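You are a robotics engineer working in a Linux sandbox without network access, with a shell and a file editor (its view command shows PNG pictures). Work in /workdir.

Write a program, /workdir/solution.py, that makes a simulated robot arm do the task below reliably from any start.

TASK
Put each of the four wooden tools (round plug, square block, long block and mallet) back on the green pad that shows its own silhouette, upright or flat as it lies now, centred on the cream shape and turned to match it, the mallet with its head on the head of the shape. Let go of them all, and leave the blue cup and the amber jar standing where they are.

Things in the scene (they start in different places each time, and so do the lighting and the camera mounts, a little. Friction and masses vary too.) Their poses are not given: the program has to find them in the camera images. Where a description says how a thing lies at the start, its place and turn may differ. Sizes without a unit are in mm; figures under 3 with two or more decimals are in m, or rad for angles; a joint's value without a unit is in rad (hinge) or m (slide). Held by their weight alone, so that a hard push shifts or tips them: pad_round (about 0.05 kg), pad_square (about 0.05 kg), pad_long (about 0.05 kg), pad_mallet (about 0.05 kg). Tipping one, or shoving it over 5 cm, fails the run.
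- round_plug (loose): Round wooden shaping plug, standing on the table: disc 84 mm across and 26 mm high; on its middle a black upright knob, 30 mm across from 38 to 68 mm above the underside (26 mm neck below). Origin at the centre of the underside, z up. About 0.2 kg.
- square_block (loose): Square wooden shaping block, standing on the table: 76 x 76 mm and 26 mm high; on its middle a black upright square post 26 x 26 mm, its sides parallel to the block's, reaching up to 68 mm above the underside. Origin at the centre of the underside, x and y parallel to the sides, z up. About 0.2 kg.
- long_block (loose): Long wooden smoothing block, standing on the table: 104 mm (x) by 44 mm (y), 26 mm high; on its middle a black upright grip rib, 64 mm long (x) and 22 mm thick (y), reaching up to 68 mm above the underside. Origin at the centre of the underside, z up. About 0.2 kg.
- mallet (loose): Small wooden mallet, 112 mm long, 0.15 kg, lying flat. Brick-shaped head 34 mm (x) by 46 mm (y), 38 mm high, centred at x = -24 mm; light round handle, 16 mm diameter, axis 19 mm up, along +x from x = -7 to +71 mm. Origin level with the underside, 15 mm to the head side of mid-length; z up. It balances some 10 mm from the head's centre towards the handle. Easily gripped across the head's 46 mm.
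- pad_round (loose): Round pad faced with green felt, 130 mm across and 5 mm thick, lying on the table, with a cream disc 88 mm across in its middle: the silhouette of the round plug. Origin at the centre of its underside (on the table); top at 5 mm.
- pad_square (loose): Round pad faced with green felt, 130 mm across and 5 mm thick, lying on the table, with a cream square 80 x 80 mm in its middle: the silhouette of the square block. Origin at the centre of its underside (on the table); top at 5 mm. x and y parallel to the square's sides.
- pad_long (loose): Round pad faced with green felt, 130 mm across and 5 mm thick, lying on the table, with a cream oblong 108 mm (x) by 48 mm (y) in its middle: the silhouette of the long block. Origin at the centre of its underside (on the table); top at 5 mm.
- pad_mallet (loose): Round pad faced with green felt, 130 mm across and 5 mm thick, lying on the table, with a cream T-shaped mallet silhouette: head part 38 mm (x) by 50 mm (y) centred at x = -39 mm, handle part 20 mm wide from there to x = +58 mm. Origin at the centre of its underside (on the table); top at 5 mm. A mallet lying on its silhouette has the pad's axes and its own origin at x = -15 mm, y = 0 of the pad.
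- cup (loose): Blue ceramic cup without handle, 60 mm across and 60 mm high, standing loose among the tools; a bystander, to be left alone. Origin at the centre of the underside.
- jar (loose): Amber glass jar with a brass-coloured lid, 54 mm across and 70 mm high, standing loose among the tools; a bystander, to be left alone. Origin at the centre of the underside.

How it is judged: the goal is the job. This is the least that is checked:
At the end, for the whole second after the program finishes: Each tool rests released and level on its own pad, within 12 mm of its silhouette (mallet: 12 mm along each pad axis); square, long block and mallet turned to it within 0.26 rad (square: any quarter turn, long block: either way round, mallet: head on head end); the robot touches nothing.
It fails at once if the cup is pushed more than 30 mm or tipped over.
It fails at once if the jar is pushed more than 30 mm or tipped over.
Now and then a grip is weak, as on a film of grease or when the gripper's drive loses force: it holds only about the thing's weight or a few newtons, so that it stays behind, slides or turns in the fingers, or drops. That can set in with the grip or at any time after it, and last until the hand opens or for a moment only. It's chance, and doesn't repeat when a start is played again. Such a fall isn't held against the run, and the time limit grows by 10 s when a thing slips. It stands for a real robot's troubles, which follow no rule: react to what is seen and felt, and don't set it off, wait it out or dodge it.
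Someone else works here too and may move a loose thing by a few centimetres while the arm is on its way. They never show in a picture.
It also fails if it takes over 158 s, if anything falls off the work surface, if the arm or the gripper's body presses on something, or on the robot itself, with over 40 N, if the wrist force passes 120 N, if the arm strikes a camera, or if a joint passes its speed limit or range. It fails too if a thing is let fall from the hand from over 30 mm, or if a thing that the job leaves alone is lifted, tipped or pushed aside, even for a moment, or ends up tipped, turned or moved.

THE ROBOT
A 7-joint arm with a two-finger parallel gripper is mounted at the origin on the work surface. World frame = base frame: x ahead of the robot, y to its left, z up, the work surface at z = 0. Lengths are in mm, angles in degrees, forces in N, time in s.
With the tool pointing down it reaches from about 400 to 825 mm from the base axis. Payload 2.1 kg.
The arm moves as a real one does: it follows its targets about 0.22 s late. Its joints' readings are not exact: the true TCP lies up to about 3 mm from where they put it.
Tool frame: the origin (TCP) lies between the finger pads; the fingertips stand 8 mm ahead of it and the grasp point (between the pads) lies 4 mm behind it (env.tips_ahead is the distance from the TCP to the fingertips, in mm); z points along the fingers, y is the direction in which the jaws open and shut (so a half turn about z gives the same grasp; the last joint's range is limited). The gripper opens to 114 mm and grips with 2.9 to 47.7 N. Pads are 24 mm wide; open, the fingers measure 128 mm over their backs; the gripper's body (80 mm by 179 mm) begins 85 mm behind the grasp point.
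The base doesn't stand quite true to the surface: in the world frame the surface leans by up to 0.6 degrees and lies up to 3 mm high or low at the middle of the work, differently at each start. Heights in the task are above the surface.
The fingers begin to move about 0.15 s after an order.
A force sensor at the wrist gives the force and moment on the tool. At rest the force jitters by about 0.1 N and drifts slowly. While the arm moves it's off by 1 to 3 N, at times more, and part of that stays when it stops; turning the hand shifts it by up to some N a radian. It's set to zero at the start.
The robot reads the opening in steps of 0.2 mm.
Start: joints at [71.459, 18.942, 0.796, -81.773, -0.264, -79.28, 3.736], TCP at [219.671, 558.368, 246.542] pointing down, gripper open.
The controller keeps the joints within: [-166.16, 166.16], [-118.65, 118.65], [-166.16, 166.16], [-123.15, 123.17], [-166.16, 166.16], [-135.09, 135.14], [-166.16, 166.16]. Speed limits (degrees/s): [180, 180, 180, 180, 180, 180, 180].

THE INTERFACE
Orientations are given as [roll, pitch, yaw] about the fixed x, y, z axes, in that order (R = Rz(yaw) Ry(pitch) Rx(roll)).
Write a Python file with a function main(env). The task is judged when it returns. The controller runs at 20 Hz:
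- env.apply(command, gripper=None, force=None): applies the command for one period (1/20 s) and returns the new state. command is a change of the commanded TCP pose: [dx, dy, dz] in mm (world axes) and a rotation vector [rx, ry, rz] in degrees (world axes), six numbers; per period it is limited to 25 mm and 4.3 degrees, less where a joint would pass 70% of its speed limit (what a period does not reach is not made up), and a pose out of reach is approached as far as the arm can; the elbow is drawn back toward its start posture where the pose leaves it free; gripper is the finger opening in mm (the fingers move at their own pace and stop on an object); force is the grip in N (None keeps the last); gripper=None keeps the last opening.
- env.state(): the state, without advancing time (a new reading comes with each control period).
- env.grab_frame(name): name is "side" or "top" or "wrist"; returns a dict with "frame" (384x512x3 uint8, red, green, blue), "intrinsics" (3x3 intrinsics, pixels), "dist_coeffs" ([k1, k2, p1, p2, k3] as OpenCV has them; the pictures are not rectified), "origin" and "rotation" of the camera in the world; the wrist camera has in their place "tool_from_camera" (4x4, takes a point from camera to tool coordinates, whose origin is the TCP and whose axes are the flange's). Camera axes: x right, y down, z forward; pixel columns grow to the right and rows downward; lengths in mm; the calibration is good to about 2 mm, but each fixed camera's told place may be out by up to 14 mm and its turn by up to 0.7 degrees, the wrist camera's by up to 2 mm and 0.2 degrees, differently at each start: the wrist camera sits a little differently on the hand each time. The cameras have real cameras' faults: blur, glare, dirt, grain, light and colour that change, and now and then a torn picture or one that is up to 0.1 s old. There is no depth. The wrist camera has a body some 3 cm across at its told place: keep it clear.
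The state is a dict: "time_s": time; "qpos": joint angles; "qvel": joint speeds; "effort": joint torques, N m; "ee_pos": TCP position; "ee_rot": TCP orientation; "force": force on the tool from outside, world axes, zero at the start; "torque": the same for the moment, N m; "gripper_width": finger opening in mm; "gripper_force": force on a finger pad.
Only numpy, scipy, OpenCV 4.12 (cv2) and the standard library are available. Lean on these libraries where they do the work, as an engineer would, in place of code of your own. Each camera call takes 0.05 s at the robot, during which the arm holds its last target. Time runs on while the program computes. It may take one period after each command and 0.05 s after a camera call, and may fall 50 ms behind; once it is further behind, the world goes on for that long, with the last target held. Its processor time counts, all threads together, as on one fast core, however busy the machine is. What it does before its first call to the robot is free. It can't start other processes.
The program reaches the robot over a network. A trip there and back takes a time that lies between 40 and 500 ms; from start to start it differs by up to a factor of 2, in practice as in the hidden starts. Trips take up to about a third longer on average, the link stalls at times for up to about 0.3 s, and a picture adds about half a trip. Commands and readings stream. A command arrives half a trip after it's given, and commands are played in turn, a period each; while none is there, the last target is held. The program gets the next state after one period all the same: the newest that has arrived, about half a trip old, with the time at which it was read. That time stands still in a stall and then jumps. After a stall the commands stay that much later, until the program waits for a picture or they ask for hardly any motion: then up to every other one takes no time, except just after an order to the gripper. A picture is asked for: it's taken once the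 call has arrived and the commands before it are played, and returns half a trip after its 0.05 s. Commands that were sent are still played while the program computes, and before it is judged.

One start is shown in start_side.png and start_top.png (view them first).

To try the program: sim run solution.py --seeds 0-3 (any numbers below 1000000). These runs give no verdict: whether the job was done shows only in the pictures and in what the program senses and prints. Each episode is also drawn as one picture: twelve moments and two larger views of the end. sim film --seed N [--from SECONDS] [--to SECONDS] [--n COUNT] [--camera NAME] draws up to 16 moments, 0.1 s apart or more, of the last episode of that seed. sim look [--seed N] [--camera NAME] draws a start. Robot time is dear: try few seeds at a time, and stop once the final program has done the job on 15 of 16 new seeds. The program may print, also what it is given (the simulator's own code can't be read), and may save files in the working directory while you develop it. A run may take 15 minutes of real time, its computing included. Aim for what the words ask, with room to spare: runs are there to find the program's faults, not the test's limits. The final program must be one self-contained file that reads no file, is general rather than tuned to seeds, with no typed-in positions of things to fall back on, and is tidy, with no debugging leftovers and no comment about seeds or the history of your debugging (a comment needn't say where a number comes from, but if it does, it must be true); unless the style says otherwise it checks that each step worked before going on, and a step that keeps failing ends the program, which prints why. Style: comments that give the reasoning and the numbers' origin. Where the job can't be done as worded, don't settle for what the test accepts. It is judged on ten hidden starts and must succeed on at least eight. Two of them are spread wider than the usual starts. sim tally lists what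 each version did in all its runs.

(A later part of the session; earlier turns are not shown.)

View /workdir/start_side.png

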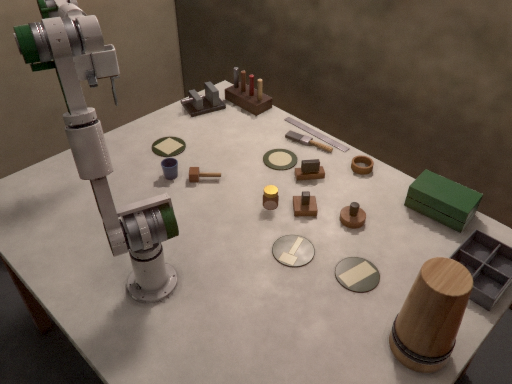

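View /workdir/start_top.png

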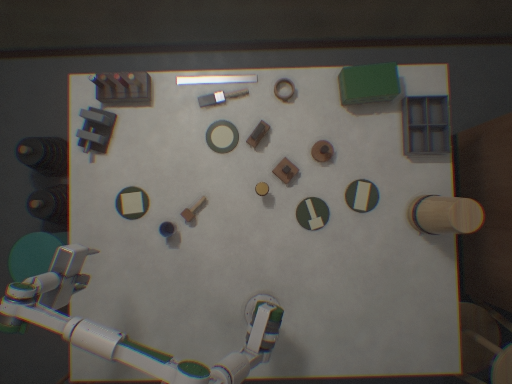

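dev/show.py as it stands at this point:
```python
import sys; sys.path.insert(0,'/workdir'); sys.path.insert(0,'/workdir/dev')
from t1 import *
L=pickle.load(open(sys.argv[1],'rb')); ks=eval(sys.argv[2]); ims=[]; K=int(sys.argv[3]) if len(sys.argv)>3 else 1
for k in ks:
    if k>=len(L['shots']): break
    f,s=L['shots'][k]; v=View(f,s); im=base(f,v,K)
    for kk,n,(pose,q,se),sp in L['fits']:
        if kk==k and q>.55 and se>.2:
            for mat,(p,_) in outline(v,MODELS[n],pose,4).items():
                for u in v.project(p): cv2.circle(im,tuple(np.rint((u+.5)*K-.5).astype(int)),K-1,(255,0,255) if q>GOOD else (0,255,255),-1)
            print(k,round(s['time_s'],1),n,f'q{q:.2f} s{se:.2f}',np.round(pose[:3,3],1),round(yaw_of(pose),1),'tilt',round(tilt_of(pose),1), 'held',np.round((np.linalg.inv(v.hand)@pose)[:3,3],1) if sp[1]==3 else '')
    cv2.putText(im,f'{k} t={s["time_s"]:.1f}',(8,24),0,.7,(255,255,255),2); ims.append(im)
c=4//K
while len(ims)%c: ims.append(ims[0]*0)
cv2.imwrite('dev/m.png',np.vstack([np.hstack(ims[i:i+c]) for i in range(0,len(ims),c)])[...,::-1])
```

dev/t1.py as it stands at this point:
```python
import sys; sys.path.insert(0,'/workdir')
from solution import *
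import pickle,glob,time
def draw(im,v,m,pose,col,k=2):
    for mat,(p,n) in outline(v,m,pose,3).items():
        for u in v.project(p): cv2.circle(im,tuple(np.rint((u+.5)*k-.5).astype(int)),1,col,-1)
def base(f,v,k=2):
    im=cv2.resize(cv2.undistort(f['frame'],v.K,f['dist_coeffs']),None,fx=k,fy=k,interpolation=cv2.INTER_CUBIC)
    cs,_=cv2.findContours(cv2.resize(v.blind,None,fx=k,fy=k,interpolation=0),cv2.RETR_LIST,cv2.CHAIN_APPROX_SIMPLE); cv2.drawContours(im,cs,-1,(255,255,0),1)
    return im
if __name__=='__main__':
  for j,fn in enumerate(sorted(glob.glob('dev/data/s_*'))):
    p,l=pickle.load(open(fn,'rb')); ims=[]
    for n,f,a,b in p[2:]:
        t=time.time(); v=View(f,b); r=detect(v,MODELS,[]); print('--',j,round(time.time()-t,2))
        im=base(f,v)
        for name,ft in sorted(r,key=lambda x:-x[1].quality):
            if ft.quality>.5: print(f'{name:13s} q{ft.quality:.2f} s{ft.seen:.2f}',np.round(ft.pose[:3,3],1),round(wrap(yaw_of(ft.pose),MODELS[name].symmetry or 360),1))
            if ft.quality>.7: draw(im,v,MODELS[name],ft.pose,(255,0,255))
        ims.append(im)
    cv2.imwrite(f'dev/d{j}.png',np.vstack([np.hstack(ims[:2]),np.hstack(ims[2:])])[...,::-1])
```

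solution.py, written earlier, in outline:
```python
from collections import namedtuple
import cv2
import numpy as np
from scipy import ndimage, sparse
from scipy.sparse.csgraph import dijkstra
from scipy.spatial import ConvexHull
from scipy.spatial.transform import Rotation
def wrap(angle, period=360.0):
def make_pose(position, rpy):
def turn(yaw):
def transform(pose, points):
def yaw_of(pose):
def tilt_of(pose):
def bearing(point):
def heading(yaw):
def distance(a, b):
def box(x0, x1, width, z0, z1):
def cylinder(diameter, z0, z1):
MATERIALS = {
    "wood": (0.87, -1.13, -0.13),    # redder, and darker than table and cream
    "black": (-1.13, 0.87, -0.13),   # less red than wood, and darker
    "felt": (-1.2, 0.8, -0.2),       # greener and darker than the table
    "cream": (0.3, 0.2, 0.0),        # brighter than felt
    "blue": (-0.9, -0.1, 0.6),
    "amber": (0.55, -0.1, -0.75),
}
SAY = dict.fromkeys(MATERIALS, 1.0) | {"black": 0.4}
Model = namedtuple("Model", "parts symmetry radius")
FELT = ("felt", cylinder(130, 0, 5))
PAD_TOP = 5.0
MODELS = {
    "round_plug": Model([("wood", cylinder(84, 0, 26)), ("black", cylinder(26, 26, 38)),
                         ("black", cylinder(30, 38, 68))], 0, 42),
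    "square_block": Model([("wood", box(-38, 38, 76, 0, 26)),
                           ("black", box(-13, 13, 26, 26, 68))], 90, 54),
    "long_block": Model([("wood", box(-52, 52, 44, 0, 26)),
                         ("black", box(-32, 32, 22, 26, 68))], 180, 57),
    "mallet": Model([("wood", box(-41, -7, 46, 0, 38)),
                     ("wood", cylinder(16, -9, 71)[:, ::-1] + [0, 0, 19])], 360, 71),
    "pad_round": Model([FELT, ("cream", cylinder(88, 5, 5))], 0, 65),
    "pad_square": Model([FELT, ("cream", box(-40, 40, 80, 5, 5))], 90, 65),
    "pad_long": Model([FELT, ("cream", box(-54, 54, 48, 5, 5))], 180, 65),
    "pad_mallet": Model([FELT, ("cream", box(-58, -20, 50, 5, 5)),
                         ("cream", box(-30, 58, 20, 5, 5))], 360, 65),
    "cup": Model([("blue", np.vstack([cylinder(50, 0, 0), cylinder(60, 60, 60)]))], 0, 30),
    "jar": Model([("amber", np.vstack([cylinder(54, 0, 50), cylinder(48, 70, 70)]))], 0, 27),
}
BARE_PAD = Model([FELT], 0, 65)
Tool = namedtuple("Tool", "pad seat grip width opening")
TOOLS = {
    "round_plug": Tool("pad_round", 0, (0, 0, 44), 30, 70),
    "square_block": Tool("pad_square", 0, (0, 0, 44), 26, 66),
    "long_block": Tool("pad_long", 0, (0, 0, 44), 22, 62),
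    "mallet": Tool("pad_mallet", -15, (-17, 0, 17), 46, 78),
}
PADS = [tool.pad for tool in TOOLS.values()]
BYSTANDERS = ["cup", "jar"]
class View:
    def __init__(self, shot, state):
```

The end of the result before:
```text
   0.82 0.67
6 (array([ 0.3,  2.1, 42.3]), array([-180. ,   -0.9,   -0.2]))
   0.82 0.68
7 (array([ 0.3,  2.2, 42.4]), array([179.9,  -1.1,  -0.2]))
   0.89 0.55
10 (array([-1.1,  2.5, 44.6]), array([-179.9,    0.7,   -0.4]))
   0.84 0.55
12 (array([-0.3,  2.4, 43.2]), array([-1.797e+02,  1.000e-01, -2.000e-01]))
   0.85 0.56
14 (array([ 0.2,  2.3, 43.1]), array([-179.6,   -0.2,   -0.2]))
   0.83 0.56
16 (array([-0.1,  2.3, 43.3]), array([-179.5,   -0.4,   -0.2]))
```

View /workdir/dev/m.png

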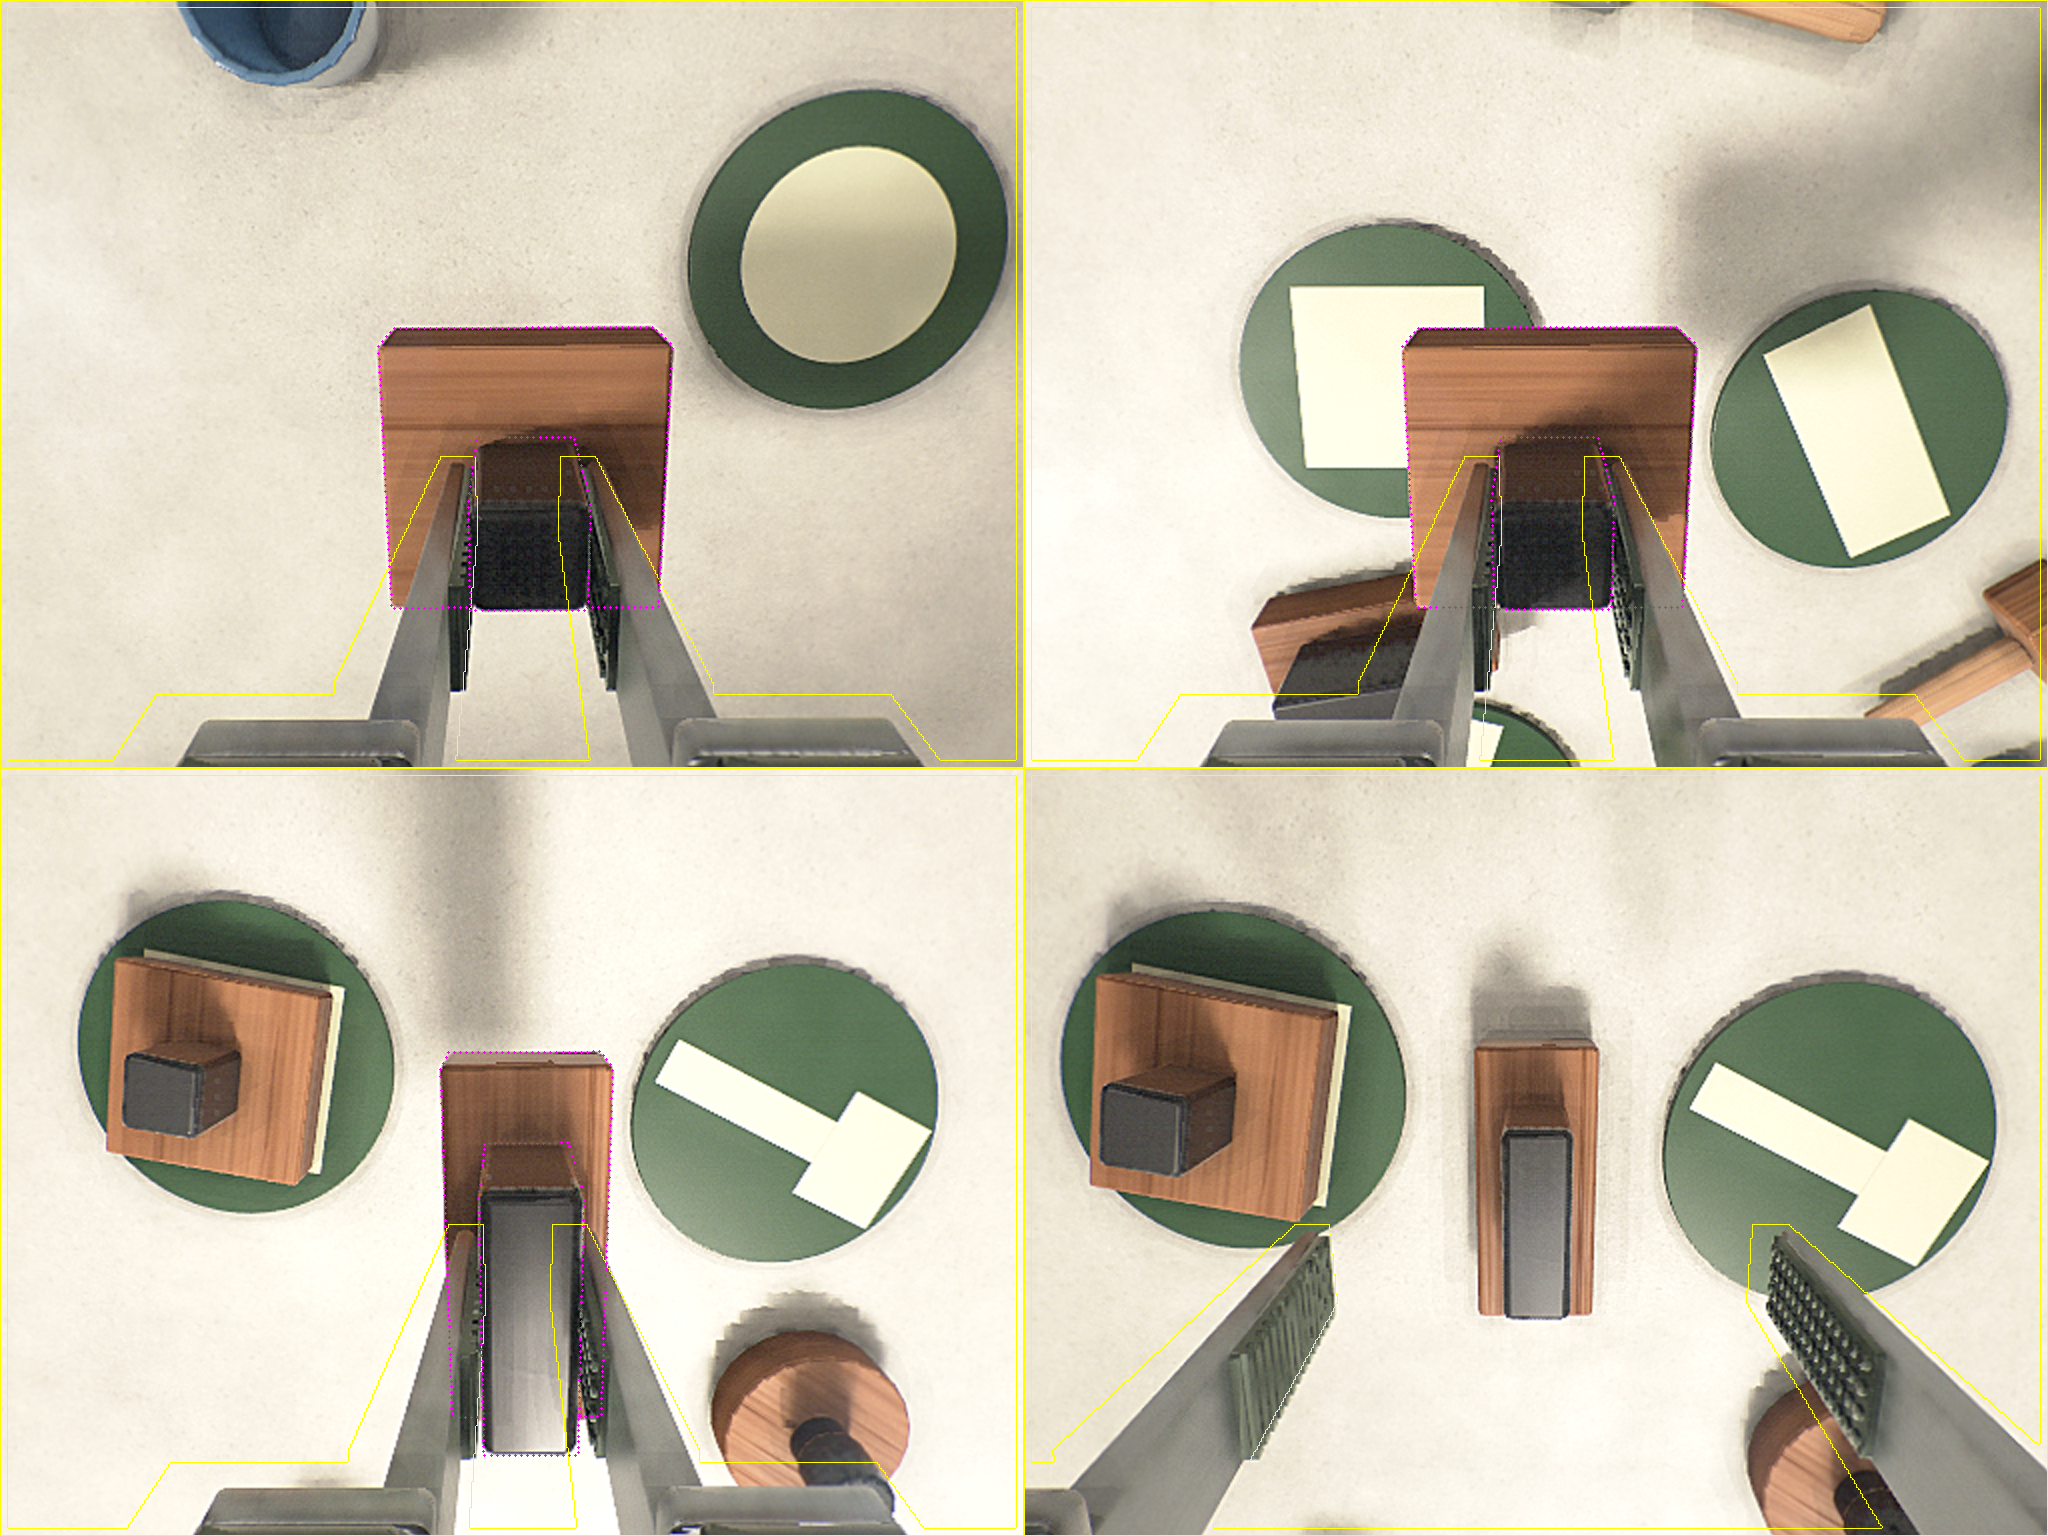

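```bash
cd /workdir; python3 dev/mk.py; sim run dev/run.py --seeds 0 ; sim run dev/run.py --seeds 9; sim run dev/run.py --seeds 11
```

```text
seed 0: ran (101.37 s, 2.42 s of it while the program computed)
  peaks (forces smoothed over 0.04 s; joint_speed as a share of its limit): {'wrist_N': 17.16, 'joint_speed': 0.51}
  printed:
      10.4 s  found pad_square, pad_long, jar, pad_mallet, round_plug, mallet, pad_round, square_block, long_block, cup
      15.3 s    [carry square_block h=100.0 twist 44->2 w=25.9]
                [touch True below top 9.3 of 13.1]
      27.8 s  square_block lies 0.4 mm and 0.3 degrees from its silhouette
      33.5 s    [carry long_block h=100.0 twist -85->36 w=21.9]
                [touch True below top 8.7 of 14.8]
      44.9 s  long_block lies 1.6 mm and 0.6 degrees from its silhouette
      50.9 s    [carry mallet h=100.0 twist 149->-12 w=45.9]
                [touch True below top 5.2 of 13.8]
      62.3 s  mallet lies 1.6 mm and 0.7 degrees from its silhouette
      67.6 s    [carry round_plug h=100.0 twist 24->-0 w=29.7]
      69.6 s  round_plug slipped out of the hand
      77.1 s    [carry round_plug h=100.0 twist 28->-0 w=29.4]
                [touch True below top 11.0 of 13.9]
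      91.4 s  round_plug lies 0.6 mm and 0.0 degrees from its silhouette
      97.9 s    [mallet unclear 0.45 1.00 view 27]
      99.7 s  mallet lies 1.5 mm and 0.6 degrees from its silhouette
      99.7 s  all four tools are on their pads
    /workdir/dev/data/r_225060757.pkl
seed 0 drawn, picture: /workdir/pics/film_7_0.png
1 run
seed 9: ran (81.09 s, 2.33 s of it while the program computed)
  peaks (forces smoothed over 0.04 s; joint_speed as a share of its limit): {'wrist_N': 13.89, 'joint_speed': 0.47}; upsets: ['round_plug was moved 22 mm at 44.4 s']
  printed:
      10.3 s  found pad_round, round_plug, pad_long, jar, pad_square, pad_mallet, mallet, cup, long_block, square_block
      15.6 s    [carry mallet h=100.0 twist -102->16 w=45.9]
                [touch True below top 9.5 of 15.2]
      27.1 s  mallet lies 0.4 mm and 0.3 degrees from its silhouette
      31.7 s    [carry square_block h=100.0 twist 23->3 w=25.9]
                [touch True below top 8.2 of 13.4]
      43.2 s  square_block lies 0.7 mm and 1.1 degrees from its silhouette
      45.4 s    [round_plug moved 26 view 13]
      49.2 s    [carry round_plug h=40.0 twist -6->1 w=29.4]
                [touch True below top 9.4 of 13.8]
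      58.6 s  round_plug lies 0.5 mm and 0.0 degrees from its silhouette
      63.9 s    [carry long_block h=40.0 twist -39->32 w=21.9]
                [touch True below top 10.3 of 13.8]
      73.9 s  long_block lies 1.2 mm and 1.1 degrees from its silhouette
      79.6 s  all four tools are on their pads
    /workdir/dev/data/r_225184235.pkl
seed 9 drawn, picture: /workdir/pics/film_8_9.png
1 run
seed 11: ran (86.87 s, 2.17 s of it while the program computed)
  peaks (forces smoothed over 0.04 s; joint_speed as a share of its limit): {'wrist_N': 15.89, 'joint_speed': 0.42}
  printed:
      10.6 s  found pad_round, round_plug, pad_square, pad_long, cup, jar, mallet, square_block, pad_mallet, long_block
      15.3 s    [carry round_plug h=40.0 twist 1->2 w=29.4]
                [touch True below top 8.4 of 13.5]
      25.9 s  round_plug lies 1.0 mm and 0.0 degrees from its silhouette
      30.2 s    [carry square_block h=40.0 twist 13->2 w=25.9]
                [touch True below top 8.6 of 13.4]
      40.6 s  square_block lies 0.7 mm and 0.6 degrees from its silhouette
      45.5 s    [carry long_block h=100.0 twist -69->70 w=21.9]
                [touch True below top 7.7 of 13.6]
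      59.6 s  long_block lies 0.9 mm and 0.7 degrees from its silhouette
      65.7 s    [carry mallet h=100.0 twist -1->142 w=45.9]
                [touch True below top 10.8 of 17.4]
      77.7 s  mallet lies 3.3 mm and 0.2 degrees from its silhouette
      85.3 s  all four tools are on their pads
    /workdir/dev/data/r_225412440.pkl
seed 11 drawn, picture: /workdir/pics/film_9_11.png
1 run
```

View /workdir/pics/film_7_0.png

```bash
cd /workdir; python3 dev/show.py dev/data/r_225060757.pkl "range(13,29)" 1; python3 -c "
import pickle,numpy as np
np.set_printoptions(suppress=True,precision=1)
L=pickle.load(open('dev/data/r_225060757.pkl','rb'))
for p,s in L['steps'][::2]:
    if 66.5<s['time_s']<70.5: print(round(s['time_s'],2),p,s['ee_pos'],s['force'],round(s['gripper_width'],1),round(s['gripper_force'],1),s['qpos'][[3,6]])
"
```

View /workdir/dev/m.png

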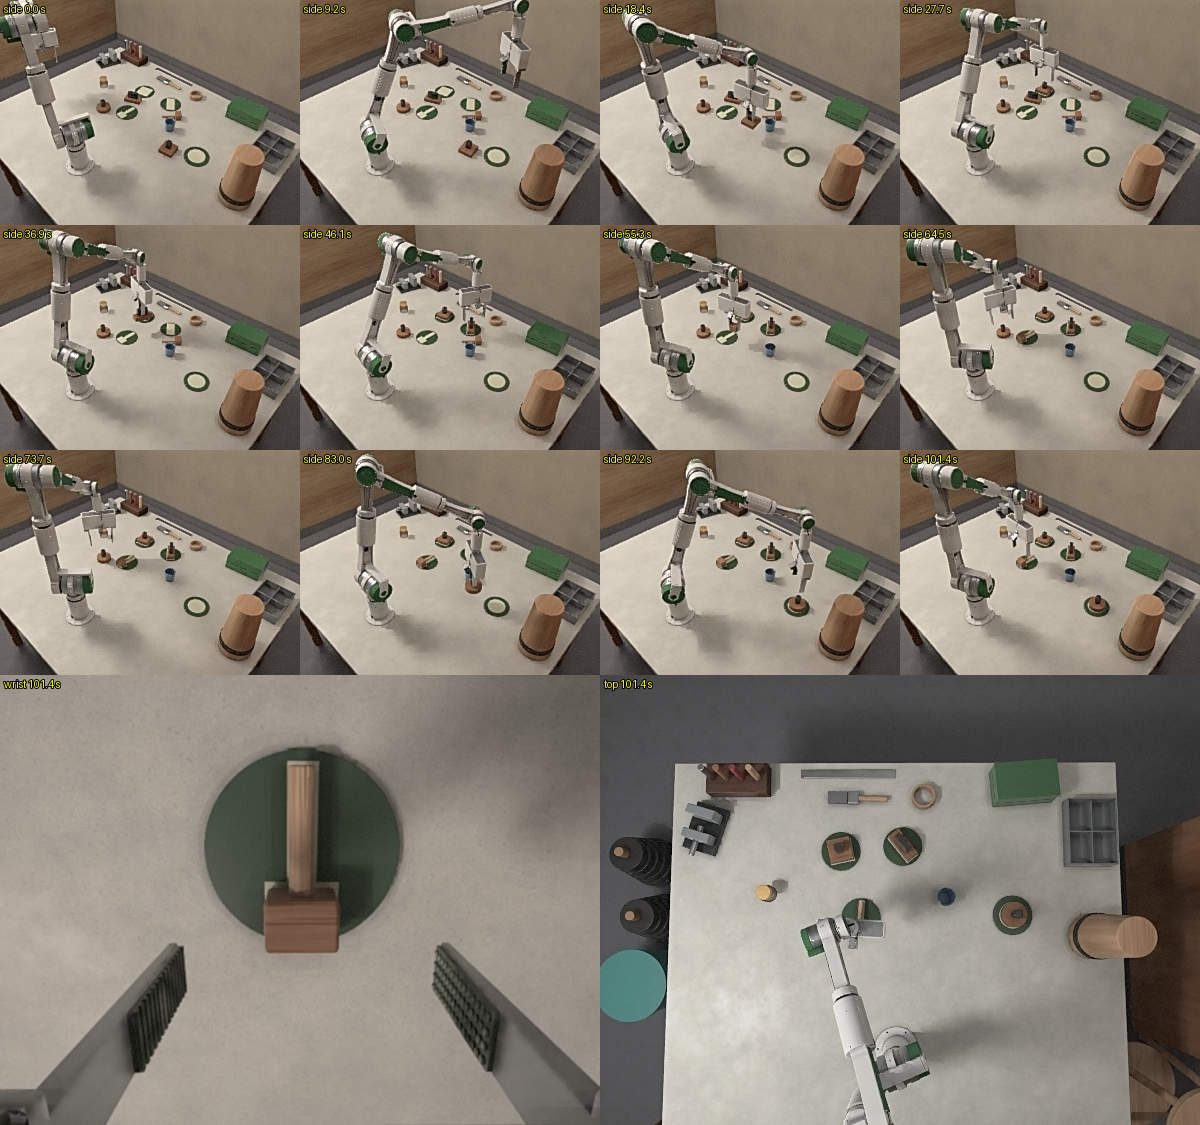

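```text
13 47.8 mallet q0.83 s1.00 [ 579.  -118.2   -2.8] 136.8 tilt 0.0 held 
13 47.8 long_block q0.75 s0.89 [661.9 -25.3   3.3] -141.6 tilt 0.4 held 
13 47.8 cup q0.88 s1.00 [ 490.  -162.6   -3.8] 1.8 tilt 0.1 held 
14 53.0 mallet q0.85 s0.75 [ 580.1 -118.7  100.8] 136.8 tilt 0.2 held [17.4  2.2 15. ]
15 56.2 mallet q0.87 s0.75 [407.4  56.7 103. ] -3.7 tilt 0.3 held [17.3  2.2 15. ]
15 56.2 pad_mallet q0.97 s0.80 [421.4 113.8   2.8] -3.7 tilt 0.1 held 
16 62.3 mallet q0.84 s1.00 [405.6 115.4   4.1] -3.1 tilt 0.1 held 
16 62.3 pad_mallet q0.99 s0.73 [422.2 114.3   2.6] -3.8 tilt 0.0 held 
16 62.3 round_plug q0.90 s0.74 [345.4 237.2   0.5] -6.2 tilt 0.1 held 
17 64.7 round_plug q0.95 s1.00 [350.2 235.7  -0.6] -2.1 tilt 0.2 held 
17 64.7 mallet q0.82 s0.69 [410.3 112.2   3.3] -2.3 tilt 0.1 held 
19 71.7 round_plug q0.94 s1.00 [349.8 234.5  -1.4] 0.3 tilt 0.1 held 
20 72.5 round_plug q0.92 s1.00 [350.1 234.   -0.4] -2.0 tilt 0.7 held 
20 72.5 mallet q0.68 s1.00 [408.2 114.1   5.2] -3.5 tilt 0.0 held 
21 74.3 round_plug q0.96 s1.00 [351.1 233.2  -0.9] 61.1 tilt 0.7 held 
21 74.3 mallet q0.83 s0.62 [409.3 113.5   5.1] -3.3 tilt 0.1 held 
22 79.2 round_plug q0.89 s0.72 [353.6 232.5 101.9] 61.4 tilt 0.7 held [ 0.6  2.2 42.6]
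23 83.9 round_plug q0.85 s0.71 [ 380.2 -341.8  100.6] -41.6 tilt 0.6 held [ 0.5  2.1 42.8]
23 83.9 pad_round q0.99 s0.85 [ 428.6 -385.9    1.7] -1.0 tilt 0.0 held 
24 91.4 round_plug q0.90 s1.00 [ 427.5 -386.2    1.7] -38.8 tilt 0.3 held 
24 91.4 pad_round q0.97 s0.57 [ 4.271e+02 -3.858e+02  1.000e-01] -1.5 tilt 0.0 held 
25 94.0 long_block q0.88 s1.00 [660.8 -25.4   4.7] -142.1 tilt 0.1 held 
25 94.0 pad_long q0.99 s0.50 [ 6.594e+02 -2.490e+01 -1.000e-01] 38.8 tilt 0.0 held 
26 95.9 square_block q0.84 s1.00 [646.3 181.6   7.4] 12.7 tilt 0.0 held 
26 95.9 pad_square q0.97 s0.50 [644.6 180.9   2.2] 11.1 tilt 0.0 held 
28 99.7 mallet q0.87 s1.00 [405.4 115.1   3.6] -3.2 tilt 0.0 held 
28 99.7 pad_mallet q0.96 s0.77 [421.8 113.9   1.9] -3.8 tilt 0.0 held 
66.6 [350.3 235.8  43.4  57.9] [350.8 236.2  61.8] [ 0.7  0.1 -0.1] 70.0 0.0 [-120.   -19.9]
66.68 [350.3 235.8  43.4  57.9] [350.5 236.   55.2] [ 0.5 -0.4  0.3] 70.0 0.0 [-120.4  -19.9]
66.84 [350.3 235.8  43.4  57.9] [350.3 235.8  47.1] [ 0.2 -0.  -0.2] 70.0 0.0 [-120.8  -20.1]
66.95 [350.3 235.8  43.4  57.9] [350.3 235.8  44.7] [0.3 0.4 0.2] 70.0 0.0 [-120.9  -20.2]
67.06 [350.3 235.8  43.4  57.9] [350.3 235.8  43.7] [ 0.6  0.  -0.3] 67.8 0.0 [-120.9  -20.2]
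67.14 [350.3 235.8  43.4  57.9] [350.3 235.8  43.4] [ 0.6 -0.   0.2] 58.6 0.0 [-120.9  -20.3]
67.25 [350.3 235.8  43.4  57.9] [350.3 235.8  43.3] [0.6 0.  0.3] 44.3 0.0 [-120.9  -20.3]
67.34 [350.3 235.8  43.4  57.9] [349.8 235.8  43.2] [-0.1  0.4  0.4] 32.1 0.2 [-120.9  -20.3]
67.45 [350.3 235.8  43.4  57.9] [349.7 235.6  43.2] [0.2 0.3 1.1] 29.4 25.0 [-120.9  -20.3]
67.55 [350.3 235.8  43.4  57.9] [349.7 235.6  43.1] [0.3 0.3 1.4] 29.4 25.0 [-120.9  -20.3]
67.65 [350.3 235.8  44.1  57.9] [349.7 235.6  43.1] [0.2 0.4 0.6] 29.9 3.7 [-120.9  -20.3]
67.74 [350.3 235.8  47.7  57.9] [349.7 235.5  43. ] [0.2 0.5 0.6] 29.9 3.4 [-120.9  -20.3]
67.85 [350.3 235.8  54.2  57.9] [349.8 235.5  43. ] [0.2 0.5 0.5] 29.9 3.4 [-120.9  -20.3]
67.93 [350.3 235.8  63.6  57.9] [349.8 235.4  43. ] [0.4 0.2 0.2] 29.9 3.4 [-120.9  -20.3]
68.05 [350.3 235.8  75.9  57.9] [349.5 234.9  43.6] [ 1.   0.3 -0.6] 29.9 3.4 [-120.9  -20.3]
68.12 [350.3 235.8  88.9  57.9] [348.6 233.8  46.3] [ 0.  -0.2 -0.6] 29.9 3.4 [-120.8  -20.3]
68.24 [350.3 235.8 101.9  57.9] [348.9 234.3  54.9] [-0.5 -0.2 -0.7] 29.9 3.4 [-120.3  -20.2]
68.36 [350.3 235.8 114.9  57.9] [349.7 235.4  67.3] [ 0.1 -0.1 -0.8] 29.9 3.4 [-119.6  -20. ]
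68.43 [350.3 235.8 126.6  57.9] [350.  235.8  76.4] [ 0.5 -0.1 -0.7] 29.6 3.4 [-119.1  -19.9]
68.55 [350.3 235.8 135.4  57.9] [350.4 236.   91.3] [ 0.6 -0.9 -0. ] 5.2 0.0 [-118.1  -19.8]
68.61 [350.3 235.8 141.4  57.9] [350.4 236.   98.7] [ 0.7 -0.2 -0. ] 1.5 0.0 [-117.7  -19.7]
68.74 [350.3 235.8 144.4  57.9] [350.4 236.  115.3] [1.3 0.7 0.3] 0.5 0.0 [-116.5  -19.5]
68.81 [350.3 235.8 144.9  57.9] [350.4 236.  122.6] [0.3 0.2 0.3] 0.5 0.0 [-116.   -19.5]
68.96 [350.3 235.8 144.9  57.9] [350.4 235.9 135.2] [-0.   0.3  0.3] 0.5 0.0 [-115.1  -19.3]
69.05 [350.3 235.8 144.9  57.9] [350.4 235.8 139.9] [0.3 0.3 0.2] 0.5 0.0 [-114.8  -19.3]
69.15 [350.3 235.8 144.9  57.9] [350.3 235.6 142.5] [0.5 0.  0. ] 0.5 0.0 [-114.6  -19.3]
69.25 [350.3 235.8 144.9  57.9] [350.2 235.5 143.6] [ 0.   0.1 -0.2] 0.5 0.0 [-114.5  -19.3]
69.67 [350.2 235.5 144.7  57.8] [350.2 235.5 144.5] [ 0.1  0.3 -0.1] 0.5 0.0 [-114.4  -19.3]
69.77 [350.2 235.5 145.1  57.8] [350.2 235.6 144.5] [ 0.4  0.1 -0.2] 0.5 0.0 [-114.4  -19.3]
69.85 [350.2 235.5 145.4  57.8] [350.2 235.6 144.6] [ 0.2  0.  -0.3] 0.5 0.0 [-114.4  -19.2]
69.96 [350.2 235.5 145.7  57.8] [350.3 235.6 144.8] [ 0.3  0.2 -0.3] 0.5 0.0 [-114.4  -19.2]
70.13 [350.2 235.5 147.7  57.6] [350.2 235.5 145.1] [ 0.5  0.4 -0.3] 0.5 0.0 [-114.4  -19.2]
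70.22 [350.2 235.5 156.8  56.6] [350.2 235.6 145.5] [ 0.5 -0.   0.1] 0.5 0.0 [-114.4  -19.2]
70.33 [350.2 235.6 173.1  54.5] [350.2 235.5 145.8] [ 0.2  0.1 -0. ] 0.5 0.0 [-114.4  -19.2]
70.43 [350.3 235.6 194.6  51.1] [350.  235.4 148. ] [ 0.1  0.3 -0.4] 8.9 0.0 [-114.2  -18.9]
```

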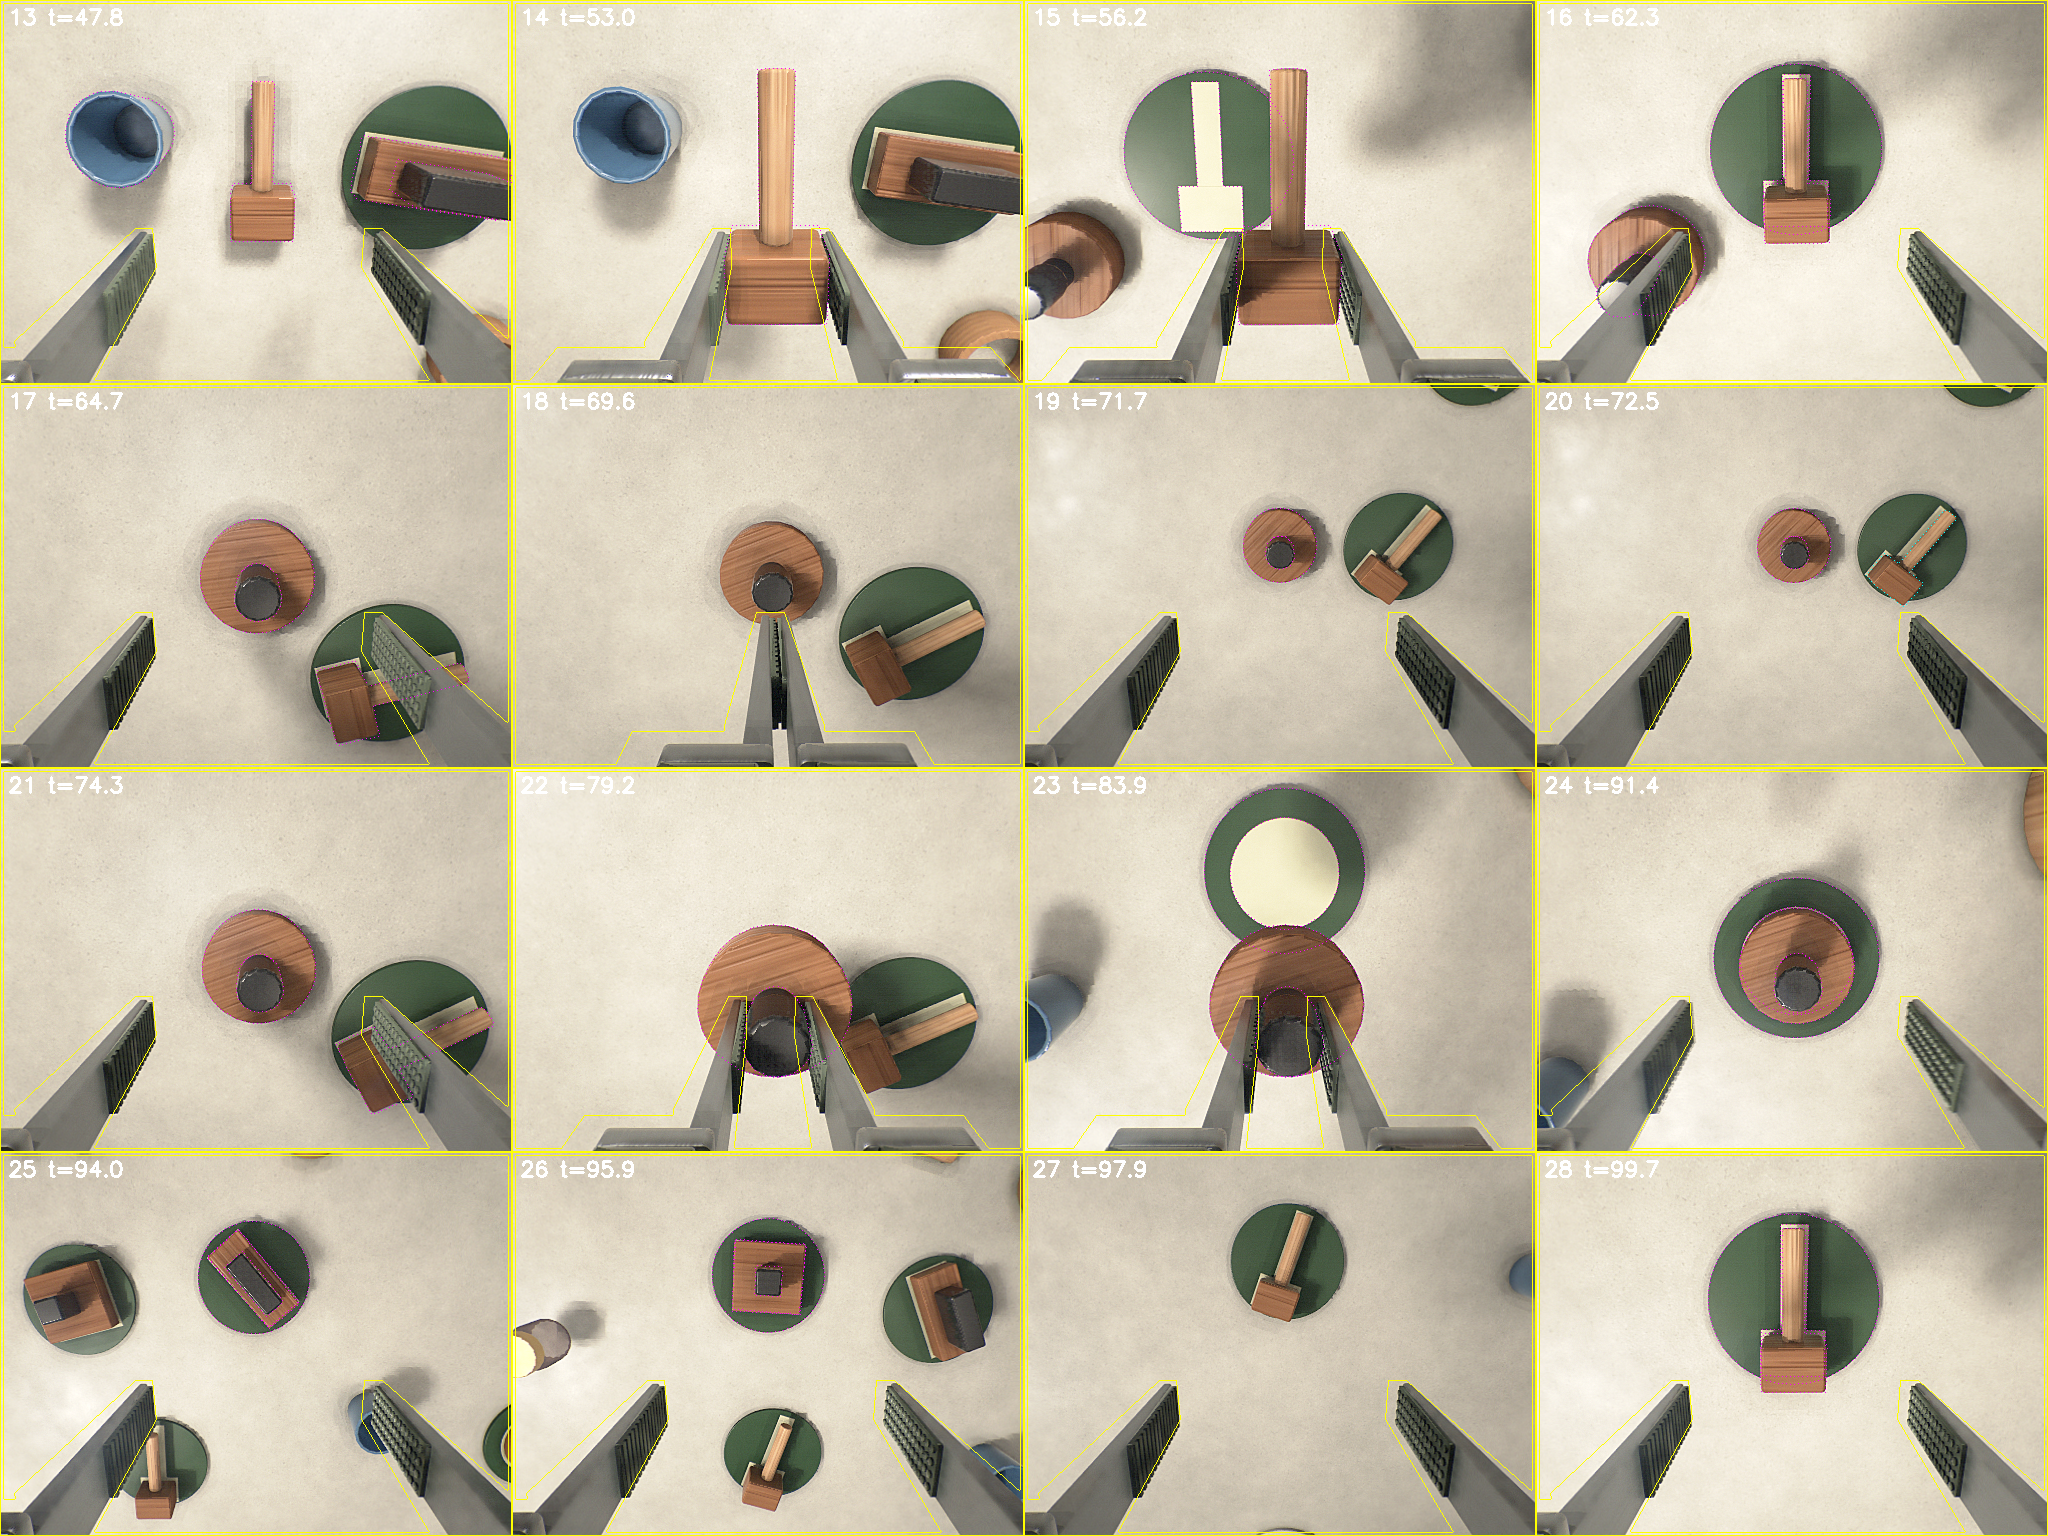

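```bash
cd /workdir; cat > dev/stats.py <<'E'
import sys; sys.path.insert(0,'/workdir')
from solution import *
import pickle,glob
for fn in sys.argv[1:]:
    L=pickle.load(open(fn,'rb')); d={}
    for k,n,(p,q,s),sp in L['fits']:
        if sp[2]==8 or s<.5: continue
        d.setdefault(n+('(h)' if sp[1]==3 else ''),[]).append(f'{k}:{q:.2f}')
    print(fn)
    for n in sorted(d): print('  ',n,' '.join(d[n]))
    print('   q4 min',min(s['qpos'][3] for _,s in L['steps']).round(1),'q7',max(abs(s['qpos'][6]) for _,s in L['steps']).round(1))
E
python3 dev/stats.py dev/data/r_225*; cat > dev/t3.py <<'E'
import sys; sys.path.insert(0,'/workdir'); sys.path.insert(0,'/workdir/dev')
from t1 import *
import solution as S
ims=[]
for fn in sorted(glob.glob('dev/data/r_225*')):
    L=pickle.load(open(fn,'rb'))
    pad=[p for k,n,(p,q,s),sp in L['fits'] if n=='pad_mallet' and q>.9][-1]
    k0=[k for k,n,(p,q,s),sp in L['fits'] if n=='mallet' and sp[1]==3][-1]
    g=pad@make_pose([-15,0,3],[0,0,0])
    for k in range(k0+1,len(L['shots'])):
        f,s=L['shots'][k]; v=View(f,s); u=v.project(g[:3,3])
        if not(70<u[0]<440 and 60<u[1]<300) or s['gripper_width']<60: continue
        out=[]
        for mix in [(0.87,-1.13,-0.13),(0.95,-1.05,-0.1),(1,-1,0),(1.1,-1,-0.1)]:
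            S.MATERIALS['wood']=mix; v.gradients={}
            r=locate(v,'mallet',g); e=np.linalg.inv(g)@r.pose
            out.append(f'q{r.quality:.2f} s{r.seen:.1f} {e[0,3]:5.1f} {e[1,3]:5.1f} {e[2,3]:4.1f} {yaw_of(e):4.0f}')
        print(fn[-9:],k,' | '.join(out))
        im=cv2.getRectSubPix(f['frame'],(160,160),tuple(u)); ims.append(cv2.resize(im,None,fx=2.5,fy=2.5,interpolation=cv2.INTER_CUBIC))
while len(ims)%5: ims.append(ims[0]*0)
cv2.imwrite('dev/m.png',np.vstack([np.hstack(ims[i:i+5]) for i in range(0,len(ims),5)])[...,::-1])
E
python3 dev/t3.py
```

View /workdir/dev/m.png

```text
dev/data/r_225060757.pkl
   cup 13:0.88
   long_block 8:0.76 9:0.92 12:0.93 13:0.75 25:0.88
   long_block(h) 10:0.87 11:0.88
   mallet 12:0.81 13:0.83 16:0.84 17:0.82 20:0.68 21:0.83 27:0.45 28:0.87
   mallet(h) 14:0.85 15:0.87
   pad_long 11:0.99 12:0.97 25:0.99
   pad_mallet 15:0.97 16:0.99 28:0.96
   pad_round 23:0.99 24:0.97
   pad_square 7:0.97 8:0.92 26:0.97
   round_plug 16:0.90 17:0.95 20:0.92 21:0.96 24:0.90
   round_plug(h) 22:0.89 23:0.85
   square_block 5:0.88 8:0.87 9:0.76 26:0.84
   square_block(h) 6:0.83 7:0.81
   q4 min -120.9 q7 145.0
dev/data/r_225184235.pkl
   cup 9:0.56 13:0.42 14:0.51
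   jar 12:0.71
   long_block 5:0.64 18:0.84 21:0.90
   long_block(h) 19:0.81 20:0.81
   mallet 5:0.85 8:0.85 21:0.84 22:0.87
   mallet(h) 6:0.86 7:0.86
   pad_long 20:0.99 21:0.98
   pad_mallet 7:0.96 8:0.99 22:0.95
   pad_round 16:0.99 17:0.97 23:0.99
   pad_square 11:0.99 12:0.98 24:0.94
   round_plug 13:0.87 14:0.80 17:0.83 23:0.89
   round_plug(h) 15:0.73 16:0.74
   square_block 9:0.83 12:0.87 24:0.83
   square_block(h) 10:0.82 11:0.79
   q4 min -122.2 q7 104.4
dev/data/r_225412440.pkl
   cup 13:0.71
   jar 20:0.91
   long_block 13:0.93 16:0.91 23:0.86
   long_block(h) 14:0.88 15:0.83
   mallet 17:0.93 20:0.88
   mallet(h) 18:0.96 19:0.97
   pad_long 15:0.97 16:0.98 23:0.96
   pad_mallet 19:0.98 20:0.98
   pad_round 7:0.99 8:0.97 22:0.96
   pad_square 11:0.99 12:0.98 21:0.95
   round_plug 5:0.90 8:0.91 22:0.90
   round_plug(h) 6:0.82 7:0.80
   square_block 9:0.89 12:0.88 21:0.83
   square_block(h) 10:0.82 11:0.81
   q4 min -122.2 q7 134.8
60757.pkl 16 q0.84 s1.0  -1.3   0.4 -0.9    1 | q0.84 s1.0  -1.2   0.5 -0.8    1 | q0.86 s1.0  -1.1   0.6 -0.4    1 | q0.87 s1.0  -1.1   0.6 -0.5    1
60757.pkl 17 q0.81 s0.7   3.7  -2.7 -1.8    1 | q0.81 s0.7   3.6  -2.7 -1.9    1 | q0.79 s0.7   3.4  -2.5 -1.4    1 | q0.79 s0.7   3.4  -2.5 -1.5    1
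60757.pkl 19 q0.76 s1.0   1.1  -0.5 -0.0    0 | q0.92 s1.0   1.1  -0.3  0.1    0 | q0.94 s1.0   1.0  -0.5 -0.4    0 | q0.94 s1.0   1.0  -0.5 -0.3    0
60757.pkl 20 q0.68 s1.0   1.4  -0.9 -0.2    0 | q0.90 s1.0   1.5  -0.8  0.1    0 | q0.92 s1.0   1.3  -1.0 -0.4    0 | q0.92 s1.0   1.4  -1.0 -0.4    0
60757.pkl 21 q0.82 s0.6   2.6  -1.7 -0.1    1 | q0.75 s0.6   2.6  -1.7 -0.3    1 | q0.86 s0.6   2.5  -1.7 -0.5    1 | q0.83 s0.6   2.5  -1.7 -0.5    0
60757.pkl 27 q0.47 s1.0  -0.2  -4.6 -0.2   -8 | q0.93 s1.0   0.2   0.1 -0.7    1 | q0.88 s1.0   0.7   0.3  0.4    1 | q0.88 s1.0   0.7   0.3  0.3    1
60757.pkl 28 q0.85 s1.0  -1.5   0.1 -1.4    1 | q0.86 s1.0  -1.5   0.2 -1.3    1 | q0.86 s1.0  -1.5   0.3 -1.0    1 | q0.86 s1.0  -1.5   0.3 -1.2    1
84235.pkl 8 q0.85 s1.0   0.4  -0.2 -1.4   -1 | q0.87 s1.0   0.5  -0.2 -1.1   -1 | q0.92 s1.0   0.9  -0.2 -0.5   -1 | q0.92 s1.0   0.9  -0.2 -0.5   -1
84235.pkl 22 q0.86 s1.0  -0.3   0.5 -0.6   -1 | q0.85 s1.0   0.4   0.5  0.0   -1 | q0.93 s1.0   1.2   0.6  0.2   -1 | q0.93 s1.0   1.1   0.6  0.1   -1
84235.pkl 23 q0.80 s0.6   3.1  -2.9 -0.0   -0 | q0.89 s0.6   2.7  -3.1 -0.5   -0 | q0.89 s0.6   2.5  -3.1 -0.9   -0 | q0.87 s0.6   2.5  -3.0 -0.9   -0
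12440.pkl 20 q0.89 s1.0  -2.9  -0.1 -1.4   -0 | q0.93 s1.0  -2.9  -0.1 -1.4   -0 | q0.93 s1.0  -3.0  -0.1 -0.9    0 | q0.93 s1.0  -3.0  -0.1 -1.0    0
```

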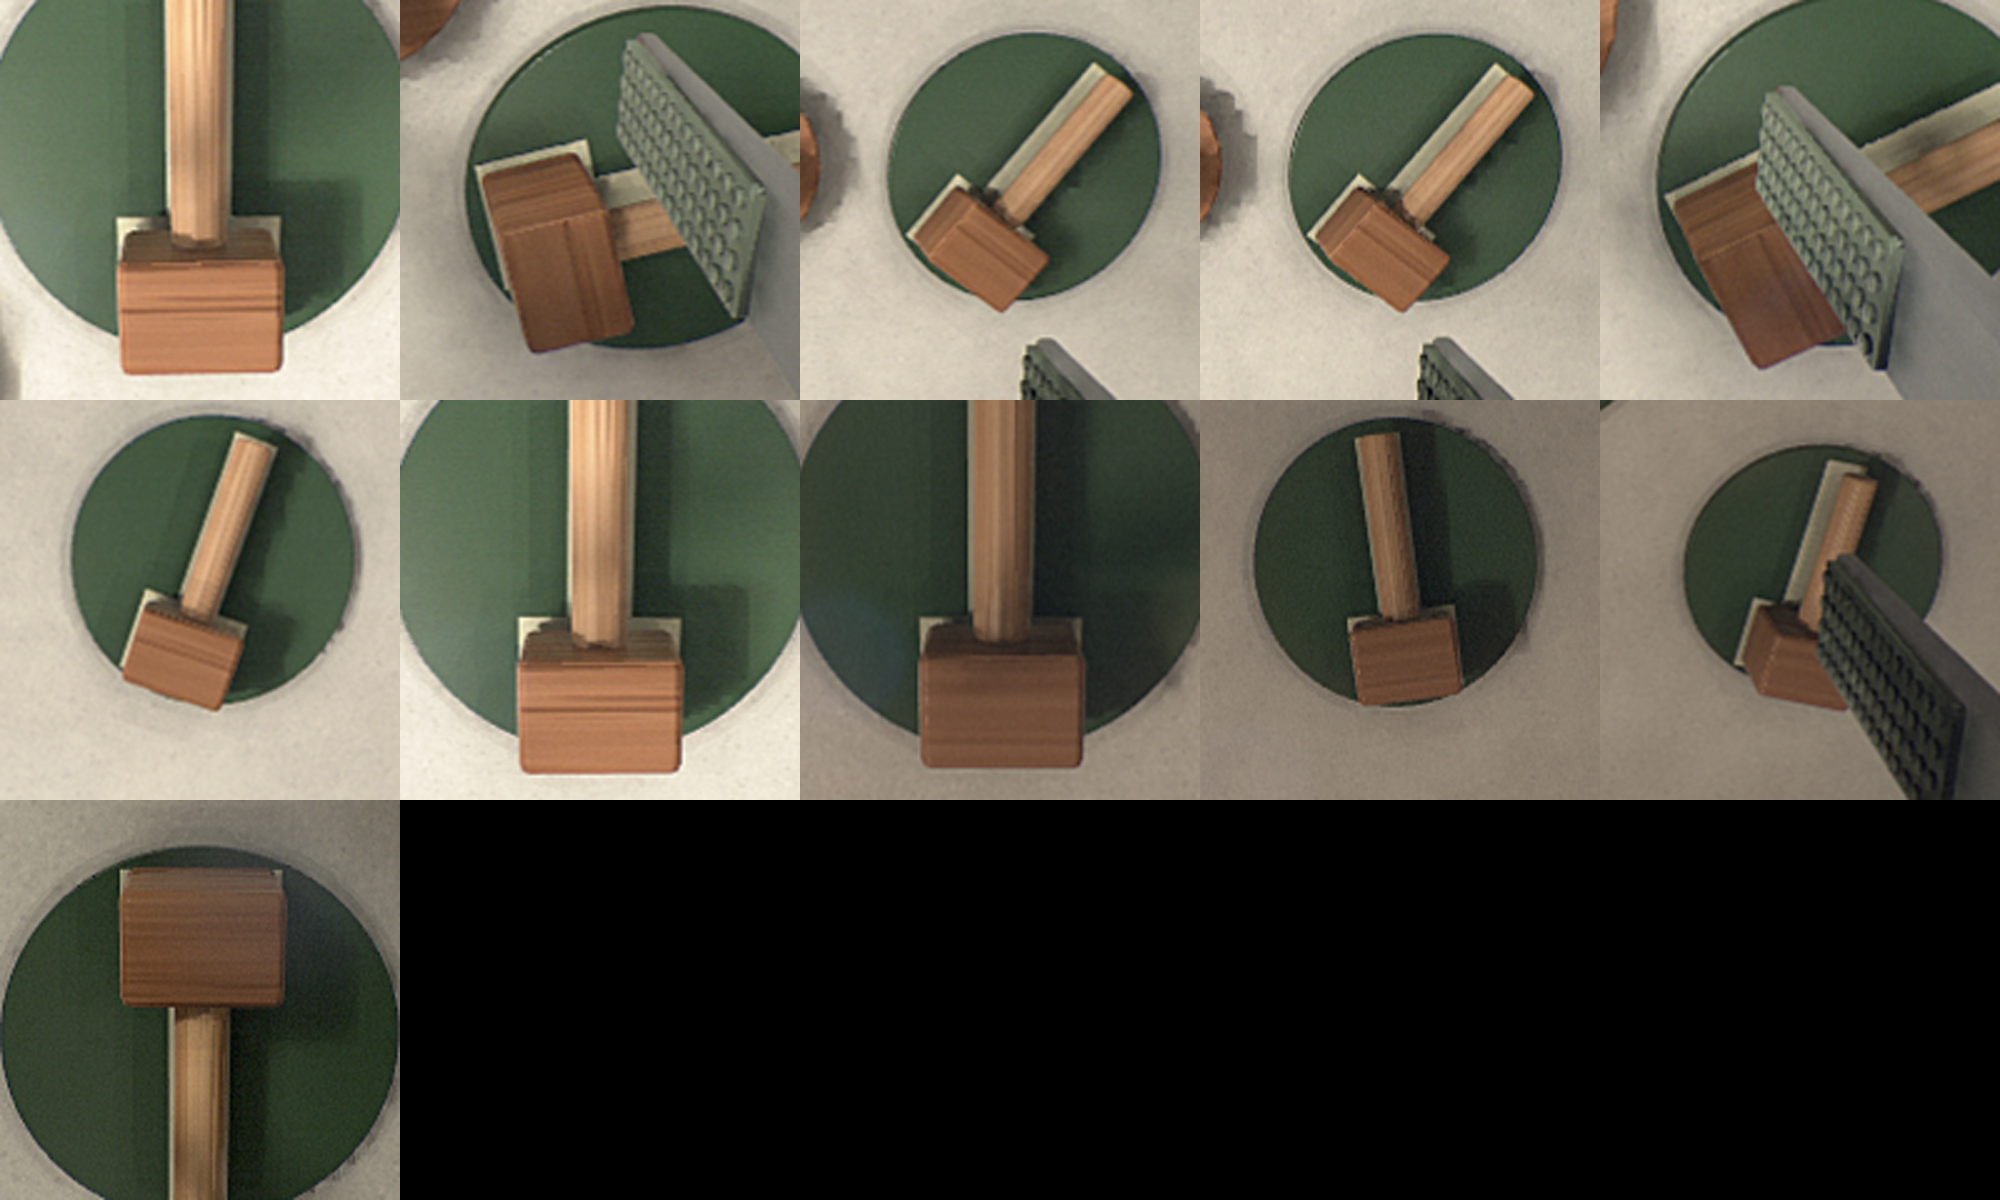

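```bash
cd /workdir; cat > dev/t4.py <<'E'
import sys; sys.path.insert(0,'/workdir'); sys.path.insert(0,'/workdir/dev')
from t1 import *
import solution as S
W=[(0.87,-1.13,-0.13),(0.95,-1.05,-0.1),(1,-1,-0.1),(1,-1,0)]
B=[(-1.13,0.87,-0.13),(-1.05,0.95,-0.1),(-1.1,0.5,0),(-1,0,0)]
R={}
for fn in sorted(glob.glob('dev/data/r_225*')):
    L=pickle.load(open(fn,'rb')); V={}
    for k,n,(p,q,s),sp in L['fits']:
        if n not in TOOLS or q<.66 or s<.5: continue
        v=V.setdefault(k,None) or View(*L['shots'][k]); V[k]=v; o=[]
        for w,b in [(w,B[0]) for w in W]+[(W[1],b) for b in B[1:]]:
            S.MATERIALS['wood']=w; S.MATERIALS['black']=b; v.gradients={}
            o.append(fit(v,MODELS[n],p,v.blind,sp).quality)
        R.setdefault(n,[]).append(o)
for n,o in R.items(): print(n,len(o),'\n mean',np.mean(o,0).round(2),'\n min ',np.min(o,0).round(2))
E
python3 dev/t4.py
```

```text
round_plug 22 
 mean [0.89 0.9  0.9  0.89 0.89 0.9  0.9 ] 
 min  [0.74 0.75 0.76 0.71 0.74 0.75 0.75]
long_block 21 
 mean [0.88 0.88 0.88 0.88 0.89 0.88 0.87] 
 min  [0.79 0.8  0.81 0.79 0.78 0.81 0.81]
mallet 25 
 mean [0.86 0.89 0.89 0.9  0.89 0.89 0.89] 
 min  [0.68 0.77 0.77 0.81 0.77 0.77 0.77]
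square_block 22 
 mean [0.85 0.86 0.85 0.85 0.85 0.86 0.86] 
 min  [0.8  0.79 0.77 0.74 0.78 0.8  0.8 ]
```

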